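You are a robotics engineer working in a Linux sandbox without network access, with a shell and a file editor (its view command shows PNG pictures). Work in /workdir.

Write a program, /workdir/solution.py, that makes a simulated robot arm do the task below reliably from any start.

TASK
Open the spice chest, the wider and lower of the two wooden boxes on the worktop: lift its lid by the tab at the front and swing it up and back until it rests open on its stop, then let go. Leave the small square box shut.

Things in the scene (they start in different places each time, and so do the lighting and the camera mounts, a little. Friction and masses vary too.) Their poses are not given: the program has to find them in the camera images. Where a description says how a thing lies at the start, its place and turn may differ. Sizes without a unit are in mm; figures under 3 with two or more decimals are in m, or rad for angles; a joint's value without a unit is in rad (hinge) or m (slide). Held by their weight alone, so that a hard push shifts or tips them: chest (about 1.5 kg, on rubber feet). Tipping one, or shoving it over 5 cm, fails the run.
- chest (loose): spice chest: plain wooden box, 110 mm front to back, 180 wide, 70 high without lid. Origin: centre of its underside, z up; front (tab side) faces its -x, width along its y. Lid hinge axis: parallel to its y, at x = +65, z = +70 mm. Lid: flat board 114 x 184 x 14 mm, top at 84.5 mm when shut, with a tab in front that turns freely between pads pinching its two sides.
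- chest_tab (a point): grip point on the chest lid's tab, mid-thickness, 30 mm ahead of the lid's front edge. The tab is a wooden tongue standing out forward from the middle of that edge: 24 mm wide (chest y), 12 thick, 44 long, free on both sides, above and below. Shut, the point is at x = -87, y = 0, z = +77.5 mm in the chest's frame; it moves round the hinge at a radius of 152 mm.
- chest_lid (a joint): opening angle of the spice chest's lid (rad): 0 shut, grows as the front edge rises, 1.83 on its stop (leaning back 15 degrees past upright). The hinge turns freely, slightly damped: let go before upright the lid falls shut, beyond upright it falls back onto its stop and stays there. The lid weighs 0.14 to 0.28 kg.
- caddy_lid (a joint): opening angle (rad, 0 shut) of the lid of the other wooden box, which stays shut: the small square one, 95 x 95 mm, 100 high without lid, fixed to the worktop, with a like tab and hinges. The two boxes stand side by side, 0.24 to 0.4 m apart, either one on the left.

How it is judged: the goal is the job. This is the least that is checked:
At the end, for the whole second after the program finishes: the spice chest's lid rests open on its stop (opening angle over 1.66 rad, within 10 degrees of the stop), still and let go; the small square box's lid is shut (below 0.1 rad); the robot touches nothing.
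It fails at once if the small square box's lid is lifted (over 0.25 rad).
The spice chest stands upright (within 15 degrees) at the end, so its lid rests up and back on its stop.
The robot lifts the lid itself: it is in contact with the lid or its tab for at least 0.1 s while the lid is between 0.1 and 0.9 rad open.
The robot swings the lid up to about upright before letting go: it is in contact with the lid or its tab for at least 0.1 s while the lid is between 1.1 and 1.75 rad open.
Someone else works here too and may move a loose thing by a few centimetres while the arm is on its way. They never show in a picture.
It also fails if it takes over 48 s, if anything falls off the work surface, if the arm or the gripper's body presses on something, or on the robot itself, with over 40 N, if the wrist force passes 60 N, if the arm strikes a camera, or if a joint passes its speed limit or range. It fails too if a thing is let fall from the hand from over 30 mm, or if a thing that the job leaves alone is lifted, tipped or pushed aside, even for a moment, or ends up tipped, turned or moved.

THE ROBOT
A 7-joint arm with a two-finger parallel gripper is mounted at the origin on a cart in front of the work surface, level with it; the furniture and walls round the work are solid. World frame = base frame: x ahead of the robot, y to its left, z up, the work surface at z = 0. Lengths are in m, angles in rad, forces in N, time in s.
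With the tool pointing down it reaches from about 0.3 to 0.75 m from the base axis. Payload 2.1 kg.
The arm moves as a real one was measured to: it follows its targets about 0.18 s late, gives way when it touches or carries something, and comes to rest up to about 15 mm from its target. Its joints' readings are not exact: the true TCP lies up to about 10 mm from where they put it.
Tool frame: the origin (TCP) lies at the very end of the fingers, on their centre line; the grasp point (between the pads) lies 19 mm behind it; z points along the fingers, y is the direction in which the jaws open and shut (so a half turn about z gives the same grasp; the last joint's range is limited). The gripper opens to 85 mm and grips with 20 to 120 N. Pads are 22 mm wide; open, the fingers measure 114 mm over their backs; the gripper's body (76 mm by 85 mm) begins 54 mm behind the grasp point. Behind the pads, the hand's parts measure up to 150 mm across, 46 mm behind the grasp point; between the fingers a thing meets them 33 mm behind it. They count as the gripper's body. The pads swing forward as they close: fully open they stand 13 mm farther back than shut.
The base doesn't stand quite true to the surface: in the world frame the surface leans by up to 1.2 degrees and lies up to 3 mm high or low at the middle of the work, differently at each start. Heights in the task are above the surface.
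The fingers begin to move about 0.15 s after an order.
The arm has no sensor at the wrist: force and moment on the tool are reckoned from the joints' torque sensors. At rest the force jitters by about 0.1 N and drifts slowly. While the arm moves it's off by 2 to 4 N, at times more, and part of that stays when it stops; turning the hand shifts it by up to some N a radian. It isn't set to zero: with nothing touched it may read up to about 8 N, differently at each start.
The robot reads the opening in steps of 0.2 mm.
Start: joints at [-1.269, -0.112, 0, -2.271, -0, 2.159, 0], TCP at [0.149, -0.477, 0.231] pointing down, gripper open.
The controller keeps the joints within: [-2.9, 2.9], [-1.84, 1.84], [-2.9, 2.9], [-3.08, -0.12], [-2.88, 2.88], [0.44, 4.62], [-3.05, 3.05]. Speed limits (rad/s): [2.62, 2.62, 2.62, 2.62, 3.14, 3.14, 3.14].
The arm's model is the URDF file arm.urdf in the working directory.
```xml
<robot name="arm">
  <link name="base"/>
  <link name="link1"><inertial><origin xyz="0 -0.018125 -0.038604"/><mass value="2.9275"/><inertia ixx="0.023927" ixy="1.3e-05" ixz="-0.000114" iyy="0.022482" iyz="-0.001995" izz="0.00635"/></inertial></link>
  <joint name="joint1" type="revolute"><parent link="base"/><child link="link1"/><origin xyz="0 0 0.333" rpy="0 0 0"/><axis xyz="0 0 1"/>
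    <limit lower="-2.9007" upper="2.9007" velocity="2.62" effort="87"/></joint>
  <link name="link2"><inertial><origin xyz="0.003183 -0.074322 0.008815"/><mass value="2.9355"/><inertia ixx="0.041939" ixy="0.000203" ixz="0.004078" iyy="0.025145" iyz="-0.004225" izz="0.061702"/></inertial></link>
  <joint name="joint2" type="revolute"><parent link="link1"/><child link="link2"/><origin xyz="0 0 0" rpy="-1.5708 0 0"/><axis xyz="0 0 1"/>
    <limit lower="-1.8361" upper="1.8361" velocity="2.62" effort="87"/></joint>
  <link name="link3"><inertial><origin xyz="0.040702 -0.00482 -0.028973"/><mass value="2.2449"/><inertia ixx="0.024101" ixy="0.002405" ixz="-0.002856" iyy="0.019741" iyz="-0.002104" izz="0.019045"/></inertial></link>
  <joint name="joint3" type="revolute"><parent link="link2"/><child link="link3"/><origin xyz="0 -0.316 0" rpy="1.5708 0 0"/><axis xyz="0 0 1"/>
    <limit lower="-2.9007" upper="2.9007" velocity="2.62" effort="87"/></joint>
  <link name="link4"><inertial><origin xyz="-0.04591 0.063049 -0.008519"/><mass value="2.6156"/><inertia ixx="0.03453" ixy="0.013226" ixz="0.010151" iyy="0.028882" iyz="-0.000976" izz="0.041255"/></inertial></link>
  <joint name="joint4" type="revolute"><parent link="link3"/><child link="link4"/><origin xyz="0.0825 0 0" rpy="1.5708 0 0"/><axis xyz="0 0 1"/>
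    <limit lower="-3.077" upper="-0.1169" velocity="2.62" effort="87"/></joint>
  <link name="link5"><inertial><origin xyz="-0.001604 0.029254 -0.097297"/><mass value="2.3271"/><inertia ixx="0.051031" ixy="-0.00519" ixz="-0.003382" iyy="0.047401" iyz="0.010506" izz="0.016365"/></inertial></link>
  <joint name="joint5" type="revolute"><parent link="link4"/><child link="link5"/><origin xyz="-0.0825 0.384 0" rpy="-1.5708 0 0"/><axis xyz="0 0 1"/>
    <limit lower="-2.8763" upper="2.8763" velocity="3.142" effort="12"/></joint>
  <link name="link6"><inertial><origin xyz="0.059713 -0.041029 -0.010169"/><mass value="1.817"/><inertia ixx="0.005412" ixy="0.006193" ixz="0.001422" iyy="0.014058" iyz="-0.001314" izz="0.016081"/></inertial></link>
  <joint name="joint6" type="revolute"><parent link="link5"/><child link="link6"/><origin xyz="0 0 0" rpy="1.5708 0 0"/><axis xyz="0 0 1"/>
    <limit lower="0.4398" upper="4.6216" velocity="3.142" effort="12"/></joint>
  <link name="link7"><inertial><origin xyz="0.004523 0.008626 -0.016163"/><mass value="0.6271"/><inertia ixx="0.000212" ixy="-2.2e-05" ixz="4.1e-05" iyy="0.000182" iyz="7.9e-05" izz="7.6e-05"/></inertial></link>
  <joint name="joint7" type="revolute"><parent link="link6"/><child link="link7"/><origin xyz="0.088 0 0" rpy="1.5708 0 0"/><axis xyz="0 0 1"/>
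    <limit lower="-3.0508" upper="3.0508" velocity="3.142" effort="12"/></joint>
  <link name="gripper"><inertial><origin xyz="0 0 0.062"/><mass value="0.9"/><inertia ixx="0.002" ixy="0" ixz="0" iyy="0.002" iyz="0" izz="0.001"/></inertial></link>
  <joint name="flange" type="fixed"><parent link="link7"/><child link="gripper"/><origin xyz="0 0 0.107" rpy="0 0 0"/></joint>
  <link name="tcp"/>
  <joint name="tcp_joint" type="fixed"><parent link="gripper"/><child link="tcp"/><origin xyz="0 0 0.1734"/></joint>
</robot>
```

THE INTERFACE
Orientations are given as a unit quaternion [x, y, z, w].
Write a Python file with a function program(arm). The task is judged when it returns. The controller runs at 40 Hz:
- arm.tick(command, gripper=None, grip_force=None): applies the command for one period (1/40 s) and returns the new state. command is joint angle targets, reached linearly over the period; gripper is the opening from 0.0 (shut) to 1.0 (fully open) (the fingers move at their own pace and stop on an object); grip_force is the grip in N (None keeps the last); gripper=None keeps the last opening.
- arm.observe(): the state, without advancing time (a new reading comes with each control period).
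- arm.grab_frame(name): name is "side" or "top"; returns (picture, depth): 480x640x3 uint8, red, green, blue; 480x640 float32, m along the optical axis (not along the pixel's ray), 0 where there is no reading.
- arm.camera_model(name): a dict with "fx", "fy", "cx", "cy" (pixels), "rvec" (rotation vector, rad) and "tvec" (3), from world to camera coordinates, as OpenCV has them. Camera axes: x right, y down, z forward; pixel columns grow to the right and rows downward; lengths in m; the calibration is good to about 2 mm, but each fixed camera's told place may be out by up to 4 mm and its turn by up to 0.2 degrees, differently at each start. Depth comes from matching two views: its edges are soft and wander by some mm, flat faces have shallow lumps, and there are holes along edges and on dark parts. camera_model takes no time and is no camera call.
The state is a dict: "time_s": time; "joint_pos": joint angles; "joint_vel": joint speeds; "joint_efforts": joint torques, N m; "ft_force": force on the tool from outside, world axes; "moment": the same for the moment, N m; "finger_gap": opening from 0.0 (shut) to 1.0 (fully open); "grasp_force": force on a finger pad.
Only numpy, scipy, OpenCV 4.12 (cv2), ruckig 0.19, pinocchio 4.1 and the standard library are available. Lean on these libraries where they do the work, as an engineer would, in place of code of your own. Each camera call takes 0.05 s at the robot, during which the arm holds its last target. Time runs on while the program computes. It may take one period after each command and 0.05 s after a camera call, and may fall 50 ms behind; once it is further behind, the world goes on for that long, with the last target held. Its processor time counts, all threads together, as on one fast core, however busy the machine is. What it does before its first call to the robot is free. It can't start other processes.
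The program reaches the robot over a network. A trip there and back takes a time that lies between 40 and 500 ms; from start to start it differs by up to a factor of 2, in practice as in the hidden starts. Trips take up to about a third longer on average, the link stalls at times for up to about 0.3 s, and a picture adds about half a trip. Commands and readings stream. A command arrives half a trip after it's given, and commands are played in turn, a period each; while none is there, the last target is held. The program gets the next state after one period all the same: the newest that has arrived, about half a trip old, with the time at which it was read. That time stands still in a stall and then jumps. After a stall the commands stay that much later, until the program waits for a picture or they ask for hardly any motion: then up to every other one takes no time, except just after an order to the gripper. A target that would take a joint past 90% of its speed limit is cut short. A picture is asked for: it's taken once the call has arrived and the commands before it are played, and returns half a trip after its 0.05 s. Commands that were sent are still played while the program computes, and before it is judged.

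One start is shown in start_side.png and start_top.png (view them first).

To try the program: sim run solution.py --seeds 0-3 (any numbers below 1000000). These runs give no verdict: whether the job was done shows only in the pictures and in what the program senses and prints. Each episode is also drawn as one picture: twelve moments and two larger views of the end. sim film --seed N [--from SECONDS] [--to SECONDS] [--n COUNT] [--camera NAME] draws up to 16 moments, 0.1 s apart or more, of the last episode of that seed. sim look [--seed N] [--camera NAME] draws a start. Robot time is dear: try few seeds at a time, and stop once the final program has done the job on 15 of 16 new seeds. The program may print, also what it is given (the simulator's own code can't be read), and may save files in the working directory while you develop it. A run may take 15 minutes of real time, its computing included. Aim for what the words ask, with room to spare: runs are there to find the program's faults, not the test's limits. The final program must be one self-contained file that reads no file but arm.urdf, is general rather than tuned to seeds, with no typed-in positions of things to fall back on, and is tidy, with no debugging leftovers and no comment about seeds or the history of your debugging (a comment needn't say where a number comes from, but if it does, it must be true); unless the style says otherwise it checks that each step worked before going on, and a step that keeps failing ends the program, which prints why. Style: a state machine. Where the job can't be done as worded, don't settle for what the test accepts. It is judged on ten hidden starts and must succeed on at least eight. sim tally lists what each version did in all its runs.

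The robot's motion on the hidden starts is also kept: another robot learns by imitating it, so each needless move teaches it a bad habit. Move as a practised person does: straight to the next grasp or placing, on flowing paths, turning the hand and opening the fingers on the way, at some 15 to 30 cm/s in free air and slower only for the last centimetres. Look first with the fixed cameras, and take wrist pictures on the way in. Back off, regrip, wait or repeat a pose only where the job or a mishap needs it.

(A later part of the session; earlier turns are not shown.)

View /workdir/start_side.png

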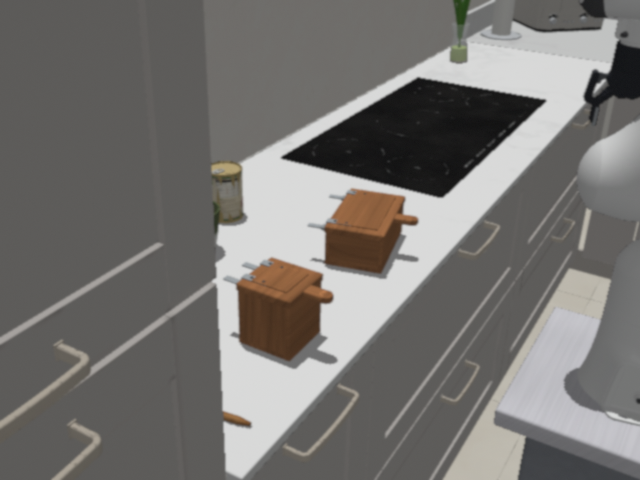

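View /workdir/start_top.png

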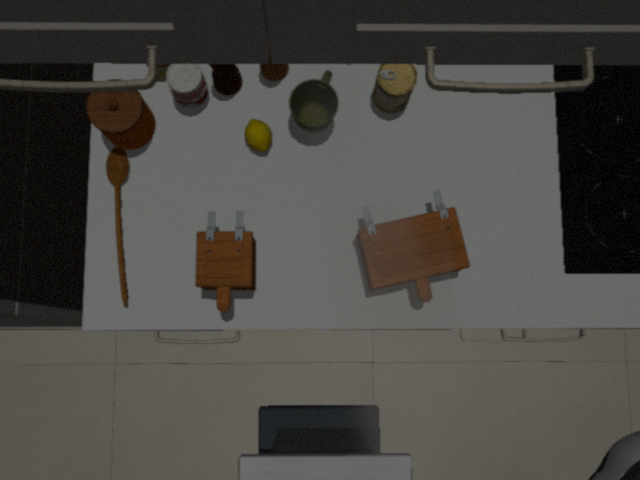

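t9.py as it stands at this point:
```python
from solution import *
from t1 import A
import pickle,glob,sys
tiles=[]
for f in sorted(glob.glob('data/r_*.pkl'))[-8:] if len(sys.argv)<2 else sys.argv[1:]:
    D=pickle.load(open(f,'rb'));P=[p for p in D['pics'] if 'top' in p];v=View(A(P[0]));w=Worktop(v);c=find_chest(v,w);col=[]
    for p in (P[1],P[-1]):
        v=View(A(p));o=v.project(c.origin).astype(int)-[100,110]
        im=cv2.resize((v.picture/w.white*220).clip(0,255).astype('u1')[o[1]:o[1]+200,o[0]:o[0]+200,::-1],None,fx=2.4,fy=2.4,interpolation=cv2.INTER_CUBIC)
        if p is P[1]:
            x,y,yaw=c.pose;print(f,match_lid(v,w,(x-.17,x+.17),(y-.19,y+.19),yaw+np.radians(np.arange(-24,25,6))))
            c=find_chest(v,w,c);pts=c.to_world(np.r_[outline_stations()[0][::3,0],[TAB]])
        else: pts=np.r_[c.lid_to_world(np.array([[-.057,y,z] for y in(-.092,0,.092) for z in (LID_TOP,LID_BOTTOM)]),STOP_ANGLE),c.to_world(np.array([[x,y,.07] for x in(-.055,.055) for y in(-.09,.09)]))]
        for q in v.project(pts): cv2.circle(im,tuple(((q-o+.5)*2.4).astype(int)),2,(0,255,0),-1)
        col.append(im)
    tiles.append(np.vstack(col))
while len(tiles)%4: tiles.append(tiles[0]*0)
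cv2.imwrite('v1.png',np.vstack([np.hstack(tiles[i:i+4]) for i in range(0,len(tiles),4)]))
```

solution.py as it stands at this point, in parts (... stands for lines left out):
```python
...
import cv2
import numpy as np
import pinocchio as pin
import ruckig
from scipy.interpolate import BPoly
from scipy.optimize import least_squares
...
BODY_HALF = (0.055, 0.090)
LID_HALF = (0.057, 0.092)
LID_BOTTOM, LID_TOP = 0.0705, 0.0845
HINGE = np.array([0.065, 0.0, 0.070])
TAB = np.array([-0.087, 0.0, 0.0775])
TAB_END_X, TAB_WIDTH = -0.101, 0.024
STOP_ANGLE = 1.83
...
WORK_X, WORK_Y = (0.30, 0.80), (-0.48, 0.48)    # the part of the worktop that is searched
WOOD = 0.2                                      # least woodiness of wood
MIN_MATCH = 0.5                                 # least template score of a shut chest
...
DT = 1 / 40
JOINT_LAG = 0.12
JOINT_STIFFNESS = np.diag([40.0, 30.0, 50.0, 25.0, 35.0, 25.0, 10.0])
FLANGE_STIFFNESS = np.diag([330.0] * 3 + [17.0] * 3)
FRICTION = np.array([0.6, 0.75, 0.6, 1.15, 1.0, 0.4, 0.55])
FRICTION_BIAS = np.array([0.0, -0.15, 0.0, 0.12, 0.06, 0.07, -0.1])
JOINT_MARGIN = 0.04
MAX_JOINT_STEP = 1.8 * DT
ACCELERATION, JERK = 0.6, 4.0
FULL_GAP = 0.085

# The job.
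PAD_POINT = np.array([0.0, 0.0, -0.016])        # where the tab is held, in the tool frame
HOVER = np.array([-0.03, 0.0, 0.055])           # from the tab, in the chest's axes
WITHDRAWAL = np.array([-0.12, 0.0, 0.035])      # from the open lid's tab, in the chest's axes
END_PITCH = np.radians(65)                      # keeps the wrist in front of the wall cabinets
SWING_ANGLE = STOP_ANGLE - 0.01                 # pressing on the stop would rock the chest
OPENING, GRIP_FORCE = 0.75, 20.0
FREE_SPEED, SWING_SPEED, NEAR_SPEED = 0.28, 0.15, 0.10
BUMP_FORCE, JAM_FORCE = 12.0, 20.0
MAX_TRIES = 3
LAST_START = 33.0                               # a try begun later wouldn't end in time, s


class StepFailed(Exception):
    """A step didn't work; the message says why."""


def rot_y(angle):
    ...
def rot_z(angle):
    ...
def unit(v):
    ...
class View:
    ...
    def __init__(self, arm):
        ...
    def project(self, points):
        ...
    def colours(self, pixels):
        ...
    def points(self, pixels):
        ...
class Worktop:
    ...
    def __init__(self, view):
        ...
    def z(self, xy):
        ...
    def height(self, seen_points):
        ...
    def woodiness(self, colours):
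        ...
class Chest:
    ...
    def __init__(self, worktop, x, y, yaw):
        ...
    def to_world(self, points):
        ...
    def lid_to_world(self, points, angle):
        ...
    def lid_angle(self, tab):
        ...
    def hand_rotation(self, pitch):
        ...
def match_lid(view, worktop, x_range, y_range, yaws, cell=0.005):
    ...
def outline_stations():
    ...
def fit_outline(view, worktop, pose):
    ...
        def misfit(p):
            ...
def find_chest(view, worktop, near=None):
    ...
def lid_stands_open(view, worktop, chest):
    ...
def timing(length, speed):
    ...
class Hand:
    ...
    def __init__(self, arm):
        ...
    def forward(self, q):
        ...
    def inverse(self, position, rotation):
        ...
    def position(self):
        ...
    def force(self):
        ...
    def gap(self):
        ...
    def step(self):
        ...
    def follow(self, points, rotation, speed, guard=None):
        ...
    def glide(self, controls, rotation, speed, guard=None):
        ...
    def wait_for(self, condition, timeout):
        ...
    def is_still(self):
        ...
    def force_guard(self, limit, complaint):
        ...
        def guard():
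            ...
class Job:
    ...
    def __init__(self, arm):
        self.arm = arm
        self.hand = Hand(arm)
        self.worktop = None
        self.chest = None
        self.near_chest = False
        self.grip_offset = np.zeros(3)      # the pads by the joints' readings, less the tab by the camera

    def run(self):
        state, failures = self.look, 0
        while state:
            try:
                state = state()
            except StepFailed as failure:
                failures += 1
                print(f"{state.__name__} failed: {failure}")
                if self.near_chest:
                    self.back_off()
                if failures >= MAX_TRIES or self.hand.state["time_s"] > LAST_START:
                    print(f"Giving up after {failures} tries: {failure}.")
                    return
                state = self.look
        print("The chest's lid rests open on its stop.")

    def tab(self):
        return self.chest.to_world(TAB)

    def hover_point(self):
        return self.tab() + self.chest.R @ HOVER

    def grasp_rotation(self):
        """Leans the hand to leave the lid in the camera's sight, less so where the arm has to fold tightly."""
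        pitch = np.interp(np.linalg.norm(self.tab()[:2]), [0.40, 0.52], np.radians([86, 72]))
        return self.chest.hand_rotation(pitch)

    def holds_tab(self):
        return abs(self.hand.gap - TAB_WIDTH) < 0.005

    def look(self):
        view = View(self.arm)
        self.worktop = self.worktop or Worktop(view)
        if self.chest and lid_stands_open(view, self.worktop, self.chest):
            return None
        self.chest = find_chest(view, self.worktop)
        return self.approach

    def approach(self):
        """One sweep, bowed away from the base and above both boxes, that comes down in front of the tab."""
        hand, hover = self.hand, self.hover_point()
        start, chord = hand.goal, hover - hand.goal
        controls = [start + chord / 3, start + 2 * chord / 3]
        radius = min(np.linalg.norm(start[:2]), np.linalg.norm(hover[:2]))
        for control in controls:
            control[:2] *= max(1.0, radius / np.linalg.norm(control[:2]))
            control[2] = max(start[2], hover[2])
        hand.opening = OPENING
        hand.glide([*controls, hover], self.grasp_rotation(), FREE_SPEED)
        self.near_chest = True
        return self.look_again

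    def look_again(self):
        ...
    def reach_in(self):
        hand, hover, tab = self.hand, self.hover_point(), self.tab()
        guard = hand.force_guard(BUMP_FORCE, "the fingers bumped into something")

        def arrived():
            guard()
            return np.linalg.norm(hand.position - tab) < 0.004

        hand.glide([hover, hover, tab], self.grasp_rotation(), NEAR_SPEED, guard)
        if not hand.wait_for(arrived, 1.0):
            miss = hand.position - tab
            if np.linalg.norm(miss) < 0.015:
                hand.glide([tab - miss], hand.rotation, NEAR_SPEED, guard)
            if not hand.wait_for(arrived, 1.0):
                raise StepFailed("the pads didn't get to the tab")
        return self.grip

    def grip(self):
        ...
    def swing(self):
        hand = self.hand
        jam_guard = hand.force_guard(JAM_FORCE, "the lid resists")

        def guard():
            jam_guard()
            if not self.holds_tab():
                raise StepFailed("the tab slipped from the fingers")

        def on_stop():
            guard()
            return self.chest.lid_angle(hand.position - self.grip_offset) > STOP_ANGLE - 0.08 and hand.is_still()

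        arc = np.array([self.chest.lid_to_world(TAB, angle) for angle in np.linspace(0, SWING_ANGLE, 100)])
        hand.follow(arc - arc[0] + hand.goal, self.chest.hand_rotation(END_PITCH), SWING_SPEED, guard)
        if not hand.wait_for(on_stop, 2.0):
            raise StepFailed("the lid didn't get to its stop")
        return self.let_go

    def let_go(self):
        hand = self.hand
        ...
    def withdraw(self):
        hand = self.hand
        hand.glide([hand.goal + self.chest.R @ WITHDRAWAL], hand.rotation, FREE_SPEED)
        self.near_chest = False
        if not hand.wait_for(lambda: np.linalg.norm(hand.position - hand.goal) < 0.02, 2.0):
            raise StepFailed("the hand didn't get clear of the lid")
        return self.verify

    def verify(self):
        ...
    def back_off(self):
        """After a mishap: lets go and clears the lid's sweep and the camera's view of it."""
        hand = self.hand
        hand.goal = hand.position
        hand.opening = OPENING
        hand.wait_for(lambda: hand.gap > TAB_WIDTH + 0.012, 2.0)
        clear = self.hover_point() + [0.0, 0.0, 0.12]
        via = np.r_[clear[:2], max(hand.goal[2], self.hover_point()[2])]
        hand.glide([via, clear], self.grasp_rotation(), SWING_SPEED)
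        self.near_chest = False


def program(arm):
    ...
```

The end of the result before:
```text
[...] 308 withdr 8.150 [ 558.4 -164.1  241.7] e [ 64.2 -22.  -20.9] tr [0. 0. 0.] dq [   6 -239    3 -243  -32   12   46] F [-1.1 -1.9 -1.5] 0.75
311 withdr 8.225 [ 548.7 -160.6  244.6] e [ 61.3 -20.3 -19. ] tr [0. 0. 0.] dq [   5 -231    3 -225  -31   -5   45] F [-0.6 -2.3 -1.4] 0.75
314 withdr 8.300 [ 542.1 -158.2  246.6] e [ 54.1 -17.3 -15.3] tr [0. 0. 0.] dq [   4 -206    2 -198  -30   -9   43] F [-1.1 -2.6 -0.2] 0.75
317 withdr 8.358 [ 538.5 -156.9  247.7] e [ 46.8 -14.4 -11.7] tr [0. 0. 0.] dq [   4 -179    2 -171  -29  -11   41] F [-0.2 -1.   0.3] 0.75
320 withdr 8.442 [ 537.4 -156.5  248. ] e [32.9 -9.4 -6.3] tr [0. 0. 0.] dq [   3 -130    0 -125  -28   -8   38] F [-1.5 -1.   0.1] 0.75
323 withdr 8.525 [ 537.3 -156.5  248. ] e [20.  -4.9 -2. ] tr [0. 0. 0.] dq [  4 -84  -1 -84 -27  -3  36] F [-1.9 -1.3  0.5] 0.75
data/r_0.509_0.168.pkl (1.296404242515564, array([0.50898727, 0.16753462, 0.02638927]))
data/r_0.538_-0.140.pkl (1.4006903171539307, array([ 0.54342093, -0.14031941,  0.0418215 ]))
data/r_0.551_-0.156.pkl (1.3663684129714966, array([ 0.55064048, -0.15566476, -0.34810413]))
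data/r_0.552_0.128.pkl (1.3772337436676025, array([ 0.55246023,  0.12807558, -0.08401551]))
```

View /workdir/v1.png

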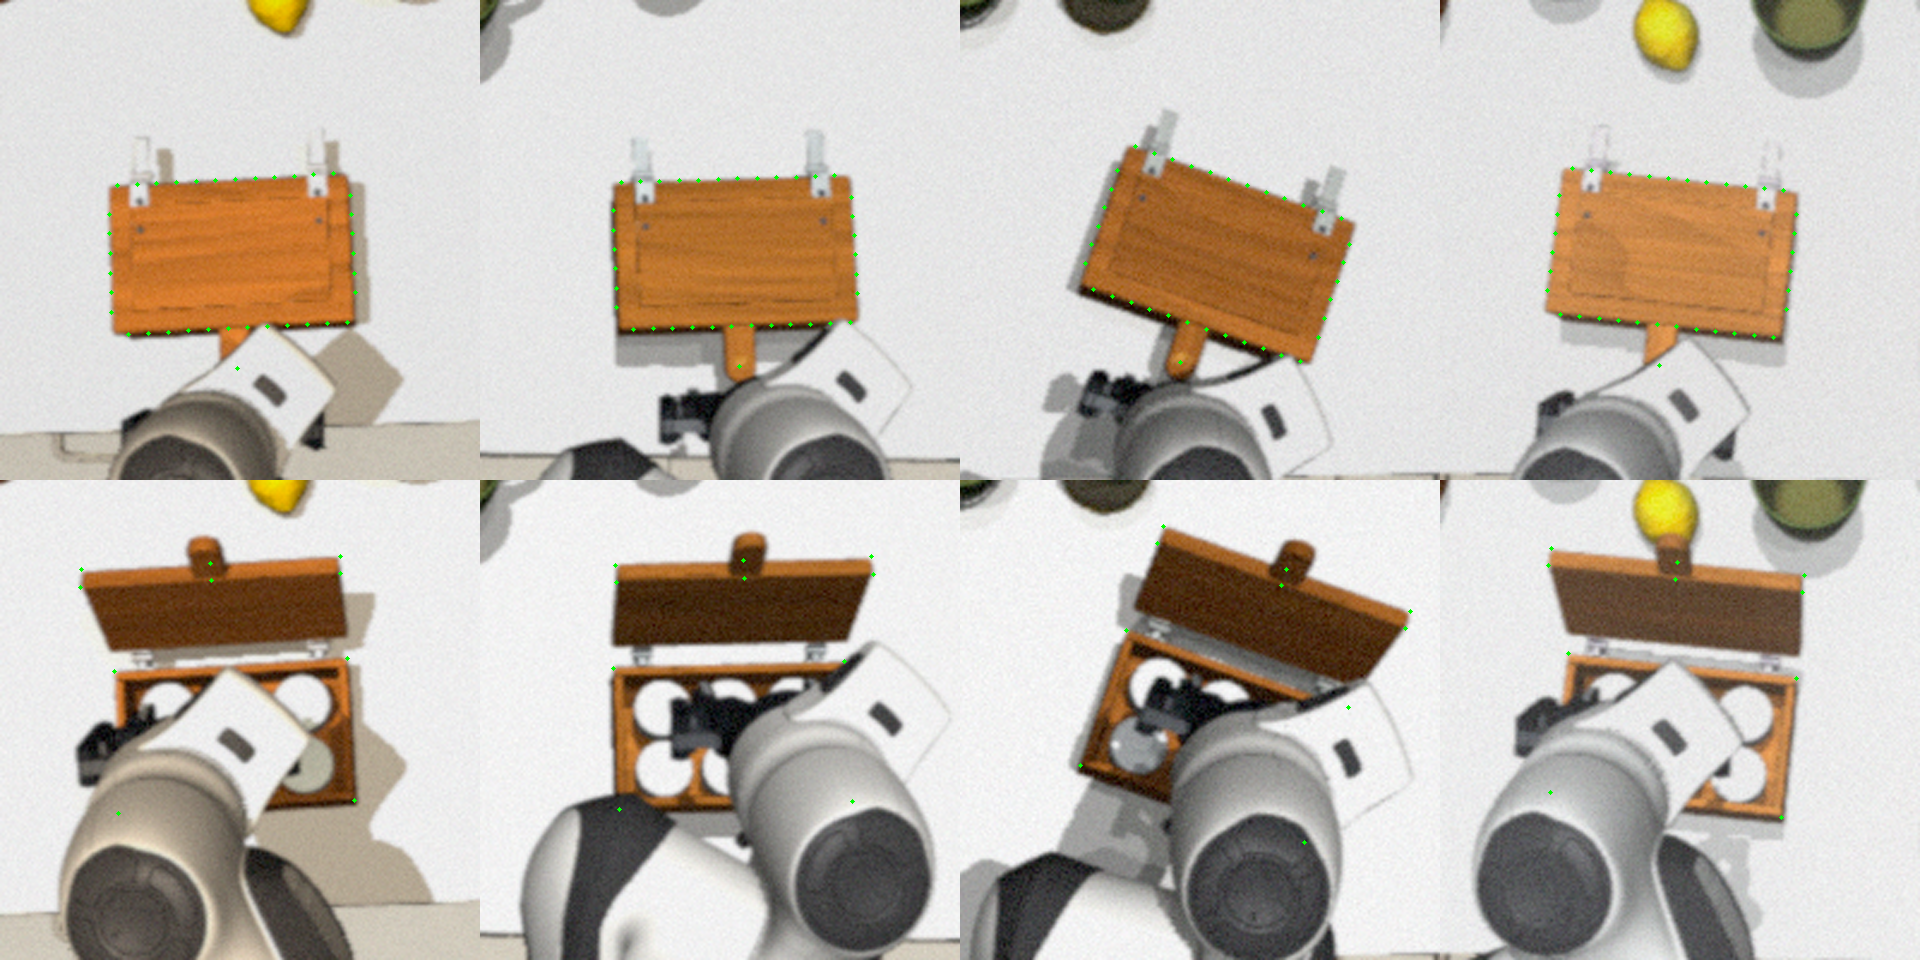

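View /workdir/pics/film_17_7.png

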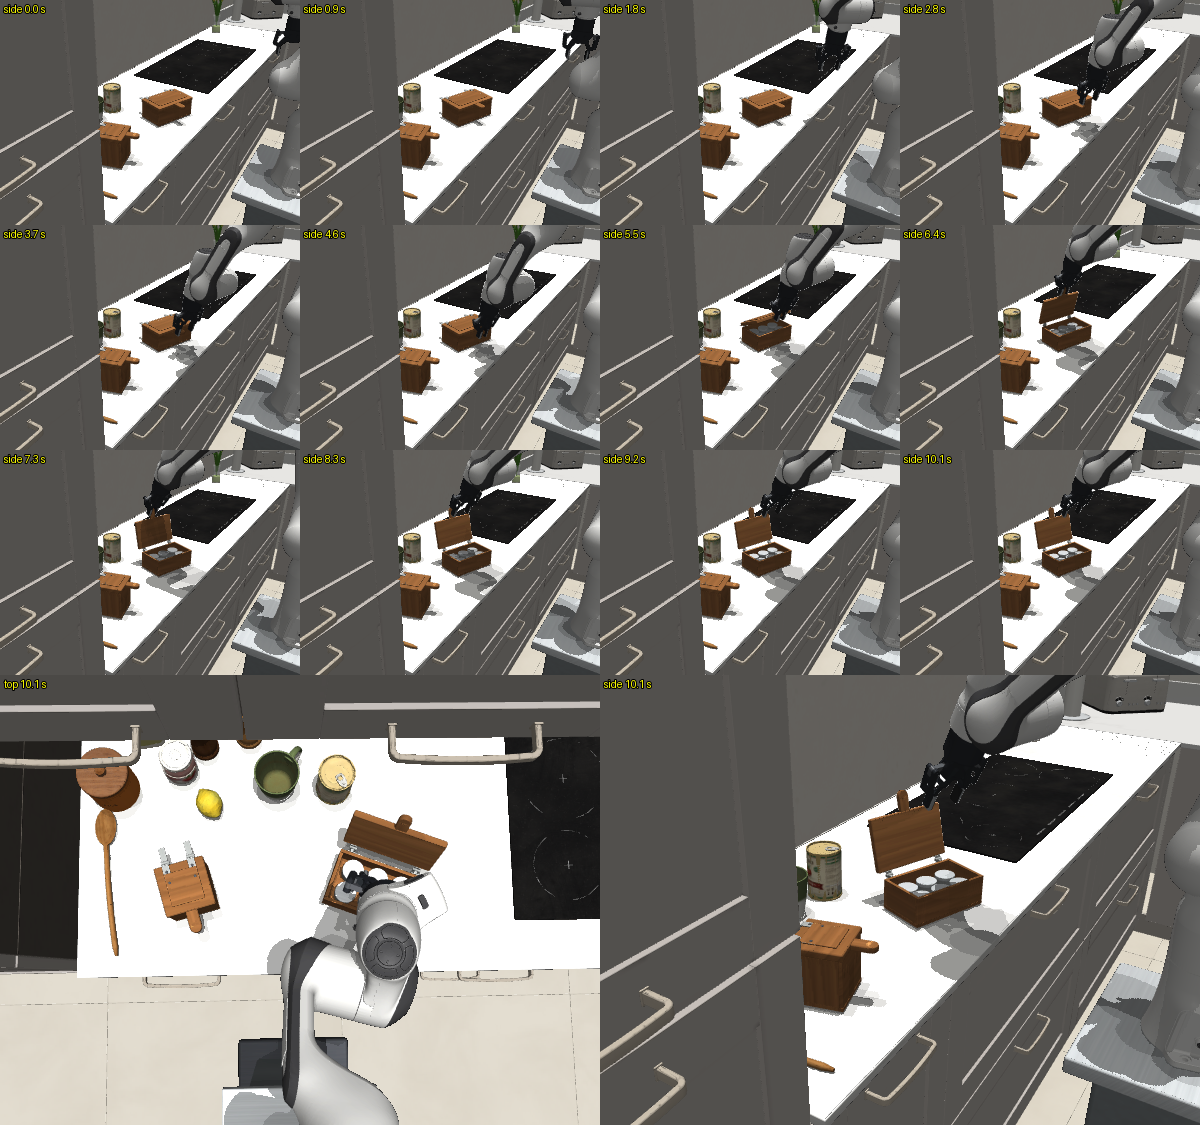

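```bash
cd /workdir; python - <<'E'
s=open('solution.py').read()
def rep(a,b):
    global s
    assert s.count(a)==1,a
    s=s.replace(a,b)
rep("SWING_ANGLE = STOP_ANGLE - 0.01                 # pressing on the stop would rock the chest\n","")
rep("MAX_TRIES = 3\n","AIM_SHIFTS = (0.0, 0.006, -0.006)               # one per try, along the tab, against calibration error\n")
rep("        self.near_chest = False\n        self.grip_offset","        self.failures = 0\n        self.grip_offset")
rep(s[s.index("        state, failures = self.look, 0"):s.index('        print("The chest')],'''        state = self.look
        while state:
            try:
                state = state()
            except StepFailed as failure:
                print(f"{state.__name__} failed: {failure}")
                if self.chest:
                    self.back_off()
                self.failures += 1
                if self.failures == len(AIM_SHIFTS) or self.hand.state["time_s"] > LAST_START:
                    print(f"Giving up after {self.failures} tries: {failure}.")
                    return
                state = self.look
''')
s=s.replace("        self.near_chest = True\n","").replace("        self.near_chest = False\n","")
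rep("        hand, hover, tab = self.hand, self.hover_point(), self.tab()\n","        hand, hover = self.hand, self.hover_point()\n        tab = self.tab() + self.chest.R[:, 0] * AIM_SHIFTS[self.failures]\n")
rep('''        arc = np.array([self.chest.lid_to_world(TAB, angle) for angle in np.linspace(0, SWING_ANGLE, 100)])
        hand.follow(arc - arc[0] + hand.goal, self.chest.hand_rotation(END_PITCH), SWING_SPEED, guard)
''','''        hand.follow(self.arc(0.0, STOP_ANGLE), self.chest.hand_rotation(END_PITCH), SWING_SPEED, guard)
''')
rep("self.chest.lid_angle(hand.position - self.grip_offset) > STOP_ANGLE - 0.08","self.lid_angle() > STOP_ANGLE - 0.08")
rep('''    def look(self):
''','''    def lid_angle(self):
        """The lid's opening angle while the tab is held."""
        return self.chest.lid_angle(self.hand.position - self.grip_offset)

    def arc(self, first, last):
        """The path from the hand's present goal that carries the held tab from one lid angle to another."""
        points = np.array([self.chest.lid_to_world(TAB, angle) for angle in np.linspace(first, last, 100)])
        return points - points[0] + self.hand.goal

    def look(self):
''')
rep('''"""After a mishap: lets go and clears the lid's sweep and the camera's view of it."""''','''"""After a mishap: sets the lid down if it would fall, lets go, and clears the camera's view."""''')
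rep('''        hand.goal = hand.position
''','''        hand.goal = hand.position
        if self.holds_tab() and self.lid_angle() < np.pi / 2 + 0.05:
            hand.follow(self.arc(self.lid_angle(), 0.0), self.grasp_rotation(), NEAR_SPEED)
            hand.wait_for(hand.is_still, 1.0)
''')
open('solution.py','w').write(s)
E
mk(){ cat solution.py wrap.py - > $1; }
mk f_move.py <<'E'
def HOOK(job):
    f=job.look
    def look():
        r=f()
        if job.failures==0: job.chest=Chest(job.worktop,*(job.chest.pose+[.035,-.03,.2]))
        return r
    job.look=look
E
for t in in:0.010 out:-0.010 miss:-0.025; do mk f_${t%:*}.py <<E
AIM_SHIFTS=(${t#*:},0.006,-0.006)
SNAP=('grip','swing','verify')
E
done
mk f_jam.py <<'E'
_fg=Hand.force_guard;_n=[0]
def fg(self,limit,c):
    g=_fg(self,limit,c)
    def gg():
        if limit==JAM_FORCE:
            _n[0]+=1
            if _n[0]==45: raise StepFailed('injected jam')
        g()
    return gg
Hand.force_guard=fg
E
mv data/r_* old; sim run f_move.py --seeds 10; sim run f_in.py --seeds 11; sim run f_out.py --seeds 12; sim run f_miss.py --seeds 13; sim run f_jam.py --seeds 14; python t9.py
```

View /workdir/v1.png

```text
seed 10: ran (12.3 s, 0.05 s of it while the program computed)
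  peaks (forces smoothed over 0.04 s; joint_speed as a share of its limit): {'wrist_N': 4.08, 'joint_speed': 0.24}
  printed:
    look       t=0.00 err [0. 0. 0.] dF [0. 0. 0.] max 0.0 gap 85.0 pose [547.  142.4 -12.8]
    approach   t=3.36 err [ -3.  -21.5  13.9] dF [ 0.7 -2.1 -0.2] max 4.0 gap 63.7 
    look_again t=3.36 err [ -3.  -21.5  13.9] dF [0. 0. 0.] max 0.0 gap 63.7 pose [546.6 142.3 -13.1]
    reach_in   t=5.46 err [-1.4 -0.8  2.8] dF [-0.1  0.2  0.6] max 2.4 gap 63.7 
    grip       t=6.21 err [ 0.4 -0.3  0.7] dF [-3.  -0.8  1.5] max 3.5 gap 23.3 
    swing      t=8.89 err [-0.4 -1.4  6.1] dF [ 1.2 -0.6  1.1] max 6.6 gap 23.3 angle 1.816
    let_go     t=9.40 err [-0.  -1.   4.3] dF [ 1.6 -0.1 -2.9] max 3.4 gap 37.8 
    withdraw   t=10.62 err [19.1  2.9 -2.5] dF [ 0.9  1.1 -0.1] max 3.1 gap 63.7 
    verify     t=10.62 err [19.1  2.9 -2.5] dF [0. 0. 0.] max 0.0 gap 63.7 
    The chest's lid rests open on its stop.
seed 10 drawn, picture: /workdir/pics/film_18_10.png
1 run
seed 11: ran (11.76 s)
  peaks (forces smoothed over 0.04 s; joint_speed as a share of its limit): {'wrist_N': 3.9, 'joint_speed': 0.28}
  printed:
    look       t=0.00 err [0. 0. 0.] dF [0. 0. 0.] max 0.0 gap 85.0 pose [488.5 226.1  -7.1]
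    approach   t=3.61 err [  3.3 -21.3  13.2] dF [ 1.2 -0.5  0.9] max 3.8 gap 63.7 
    look_again t=3.61 err [  3.3 -21.3  13.2] dF [0. 0. 0.] max 0.0 gap 63.7 pose [488.4 226.2  -7. ]
    reach_in   t=5.15 err [-1.9 -2.1  1.9] dF [-0.4  1.2  0.3] max 2.8 gap 63.7 
    grip       t=5.68 err [1.  3.1 0.6] dF [ 0.8 -1.5  1.1] max 6.6 gap 23.4 
    swing      t=8.39 err [-1.8  1.8  4.4] dF [-3.3  1.5  1.5] max 7.7 gap 23.4 angle 1.807
    let_go     t=8.91 err [-0.7  1.   3.1] dF [ 1.  -0.2 -2.7] max 2.9 gap 36.6 
    withdraw   t=10.03 err [16.7  5.2 -2.6] dF [-0.3  1.9  0.2] max 3.1 gap 63.7 
    verify     t=10.03 err [16.7  5.2 -2.6] dF [0. 0. 0.] max 0.0 gap 63.7 
    The chest's lid rests open on its stop.
seed 11 drawn, picture: /workdir/pics/film_19_11.png
1 run
seed 12: ran (17.21 s)
  peaks (forces smoothed over 0.04 s; joint_speed as a share of its limit): {'wrist_N': 7.5, 'joint_speed': 0.26}
  printed:
    look       t=0.00 err [0. 0. 0.] dF [0. 0. 0.] max 0.0 gap 85.0 pose [ 581.3 -159.9  -14.2]
    approach   t=2.56 err [-6.1 -5.   7.5] dF [-0.3 -1.1 -0.5] max 3.7 gap 63.7 
    look_again t=2.56 err [-6.1 -5.   7.5] dF [0. 0. 0.] max 0.0 gap 63.7 pose [ 581.5 -159.8  -14.1]
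    reach_in   t=4.02 err [-3.2  1.3  1.8] dF [-1.1  0.5  0.1] max 2.3 gap 63.7 
    grip       t=4.59 err [-0.  -1.9 -0.2] dF [-2.8  5.6  5.5] max 8.3 gap 19.9 
    swing      t=5.65 err [-25.4   4.1 -43.4] dF [-1.2 -6.1 -7.2] max 11.6 gap 19.0 angle 0.310
    swing failed: the tab slipped from the fingers
    back_off   t=7.67 err [  3.7   0.6 -18.8] dF [ 5.4 -0.3  0.9] max 10.4 gap 63.7 
    look       t=7.67 err [  3.7   0.6 -18.8] dF [0. 0. 0.] max 0.0 gap 63.7 pose [ 581.9 -159.2  -14.9]
    approach   t=9.00 err [-3.7  1.2 11.9] dF [0.2 0.9 2.1] max 3.6 gap 63.7 
    look_again t=9.00 err [-3.7  1.2 11.9] dF [0. 0. 0.] max 0.0 gap 63.7 pose [ 582.1 -159.   -14.9]
    reach_in   t=10.38 err [-3.2  1.4  1.6] dF [-0.4 -0.2 -0.7] max 2.1 gap 63.7 
    grip       t=10.93 err [-0.1 -1.8 -0. ] dF [-6.1  4.   9.1] max 11.7 gap 23.4 
    swing      t=13.78 err [-3.9 -4.5  4.4] dF [ 4.  -5.6 -6.6] max 16.6 gap 23.4 angle 1.803
    let_go     t=14.32 err [-2.8 -2.9  3. ] dF [ 1.3  1.7 -1.6] max 2.7 gap 39.2 
    withdraw   t=15.44 err [18.2 -3.8 -0.9] dF [ 2.   1.  -1.1] max 3.7 gap 63.7 
    verify     t=15.44 err [18.2 -3.8 -0.9] dF [0. 0. 0.] max 0.0 gap 63.7 
    The chest's lid rests open on its stop.
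seed 12 drawn, picture: /workdir/pics/film_20_12.png
1 run
seed 13: ran (17.21 s, 0.06 s of it while the program computed)
  peaks (forces smoothed over 0.04 s; joint_speed as a share of its limit): {'wrist_N': 8.39, 'joint_speed': 0.26}
  printed:
    look       t=0.00 err [0. 0. 0.] dF [0. 0. 0.] max 0.0 gap 85.0 pose [ 584.7 -149.2  -11.7]
    approach   t=2.66 err [-7.4 -8.3  9.6] dF [ 0.9 -2.1  1. ] max 3.9 gap 63.7 
    look_again t=2.66 err [-7.4 -8.3  9.6] dF [0. 0. 0.] max 0.0 gap 63.7 pose [ 584.7 -149.   -11.7]
    reach_in   t=3.98 err [-2.8  0.9  2.2] dF [ 0.2  0.3 -0.7] max 1.8 gap 63.7 
    grip       t=4.62 err [ 0.4  0.1 -0.3] dF [-0.4 -0.1 -0. ] max 1.1 gap 10.6 
    grip failed: the fingers closed to 11 mm, not on the tab
    back_off   t=6.94 err [  3.8   0.5 -18.9] dF [ 0.4  0.6 -1.2] max 2.8 gap 63.7 
    look       t=6.94 err [  3.8   0.5 -18.9] dF [0. 0. 0.] max 0.0 gap 63.7 pose [ 584.6 -149.3  -11.8]
    approach   t=8.36 err [-3.6  1.1 15.2] dF [ 0.6 -0.6 -0. ] max 3.2 gap 63.7 
    look_again t=8.36 err [-3.6  1.1 15.2] dF [0. 0. 0.] max 0.0 gap 63.7 pose [ 584.7 -148.9  -11.7]
    reach_in   t=9.79 err [-3.2  0.9  1.4] dF [-0.5 -0.6  1.7] max 2.6 gap 63.7 
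    grip       t=10.37 err [-0.3 -3.5  0.2] dF [-2.2  8.2  5.4] max 10.1 gap 23.4 
    swing      t=13.28 err [-4.4 -5.3  3. ] dF [ -0.8 -10.8  -3.8] max 16.6 gap 23.4 angle 1.801
    let_go     t=14.03 err [-3.4 -3.5  2.3] dF [ 1.7  1.9 -2.2] max 3.4 gap 36.6 
    withdraw   t=15.30 err [17.2 -3.3 -0.3] dF [ 1.3  1.2 -1. ] max 3.6 gap 63.7 
    verify     t=15.30 err [17.2 -3.3 -0.3] dF [0. 0. 0.] max 0.0 gap 63.7 
    The chest's lid rests open on its stop.
seed 13 drawn, picture: /workdir/pics/film_21_13.png
1 run
seed 14: ran (17.98 s)
  peaks (forces smoothed over 0.04 s; joint_speed as a share of its limit): {'wrist_N': 6.24, 'joint_speed': 0.24}
  printed:
    look       t=0.00 err [0. 0. 0.] dF [0. 0. 0.] max 0.0 gap 85.0 pose [ 557.2 -130.2   13.6]
    approach   t=2.41 err [-7.3 -6.6 11. ] dF [-0.1  1.8 -0.2] max 2.5 gap 63.7 
    look_again t=2.41 err [-7.3 -6.6 11. ] dF [0. 0. 0.] max 0.0 gap 63.7 pose [ 557.3 -130.    13.8]
    reach_in   t=3.74 err [-2.8  1.8  1.6] dF [ 0.6 -2.  -1.1] max 2.6 gap 63.7 
    grip       t=4.27 err [ 1.7 -7.6  1.8] dF [-0.4  1.4  4.1] max 8.1 gap 23.3 
    swing      t=5.38 err [-31.6 -16.7 -31. ] dF [-0.9 -6.5 -6.6] max 9.3 gap 23.3 angle 0.598
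    swing failed: injected jam
    back_off   t=8.82 err [  3.8   0.1 -12.2] dF [1.1 6.5 2.9] max 11.3 gap 63.7 
    look       t=8.82 err [  3.8   0.1 -12.2] dF [0. 0. 0.] max 0.0 gap 63.7 pose [ 557.3 -129.3   13.1]
    approach   t=10.11 err [-2.4  2.3 26.9] dF [ 1.  -0.5  1.5] max 3.6 gap 63.7 
    look_again t=10.11 err [-2.4  2.3 26.9] dF [0. 0. 0.] max 0.0 gap 63.7 pose [ 557.1 -129.    13. ]
    reach_in   t=11.55 err [-3.   1.7  1.9] dF [-0.8 -1.   0. ] max 2.3 gap 63.7 
    grip       t=12.15 err [ 1.7 -8.   1.9] dF [ 1.6  3.1 -1.4] max 5.0 gap 23.4 
    swing      t=14.74 err [ -1.5 -10.2   4.2] dF [-1.7 -6.9  3.3] max 9.6 gap 23.4 angle 1.803
    let_go     t=15.15 err [-0.2 -7.2  3.1] dF [ 0.9  3.  -1.8] max 3.7 gap 36.7 
    withdraw   t=16.30 err [17.6 -2.3 -1.4] dF [ 0.6  0.6 -1.3] max 3.8 gap 63.7 
    verify     t=16.30 err [17.6 -2.3 -1.4] dF [0. 0. 0.] max 0.0 gap 63.7 
    The chest's lid rests open on its stop.
seed 14 drawn, picture: /workdir/pics/film_22_14.png
1 run
data/r_0.488_0.226.pkl (1.4115134477615356, array([ 0.48845895,  0.22608273, -0.12420527]))
data/r_0.547_0.142.pkl (1.2061035633087158, array([ 0.54699676,  0.14240605, -0.22283993]))
data/r_0.557_-0.130.pkl (1.4639570713043213, array([ 0.55722883, -0.13015067,  0.23673223]))
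data/r_0.581_-0.160.pkl (1.425450086593628, array([ 0.58128482, -0.1598715 , -0.24774881]))
data/r_0.585_-0.149.pkl (1.4150702953338623, array([ 0.58466158, -0.14916937, -0.20379943]))
```

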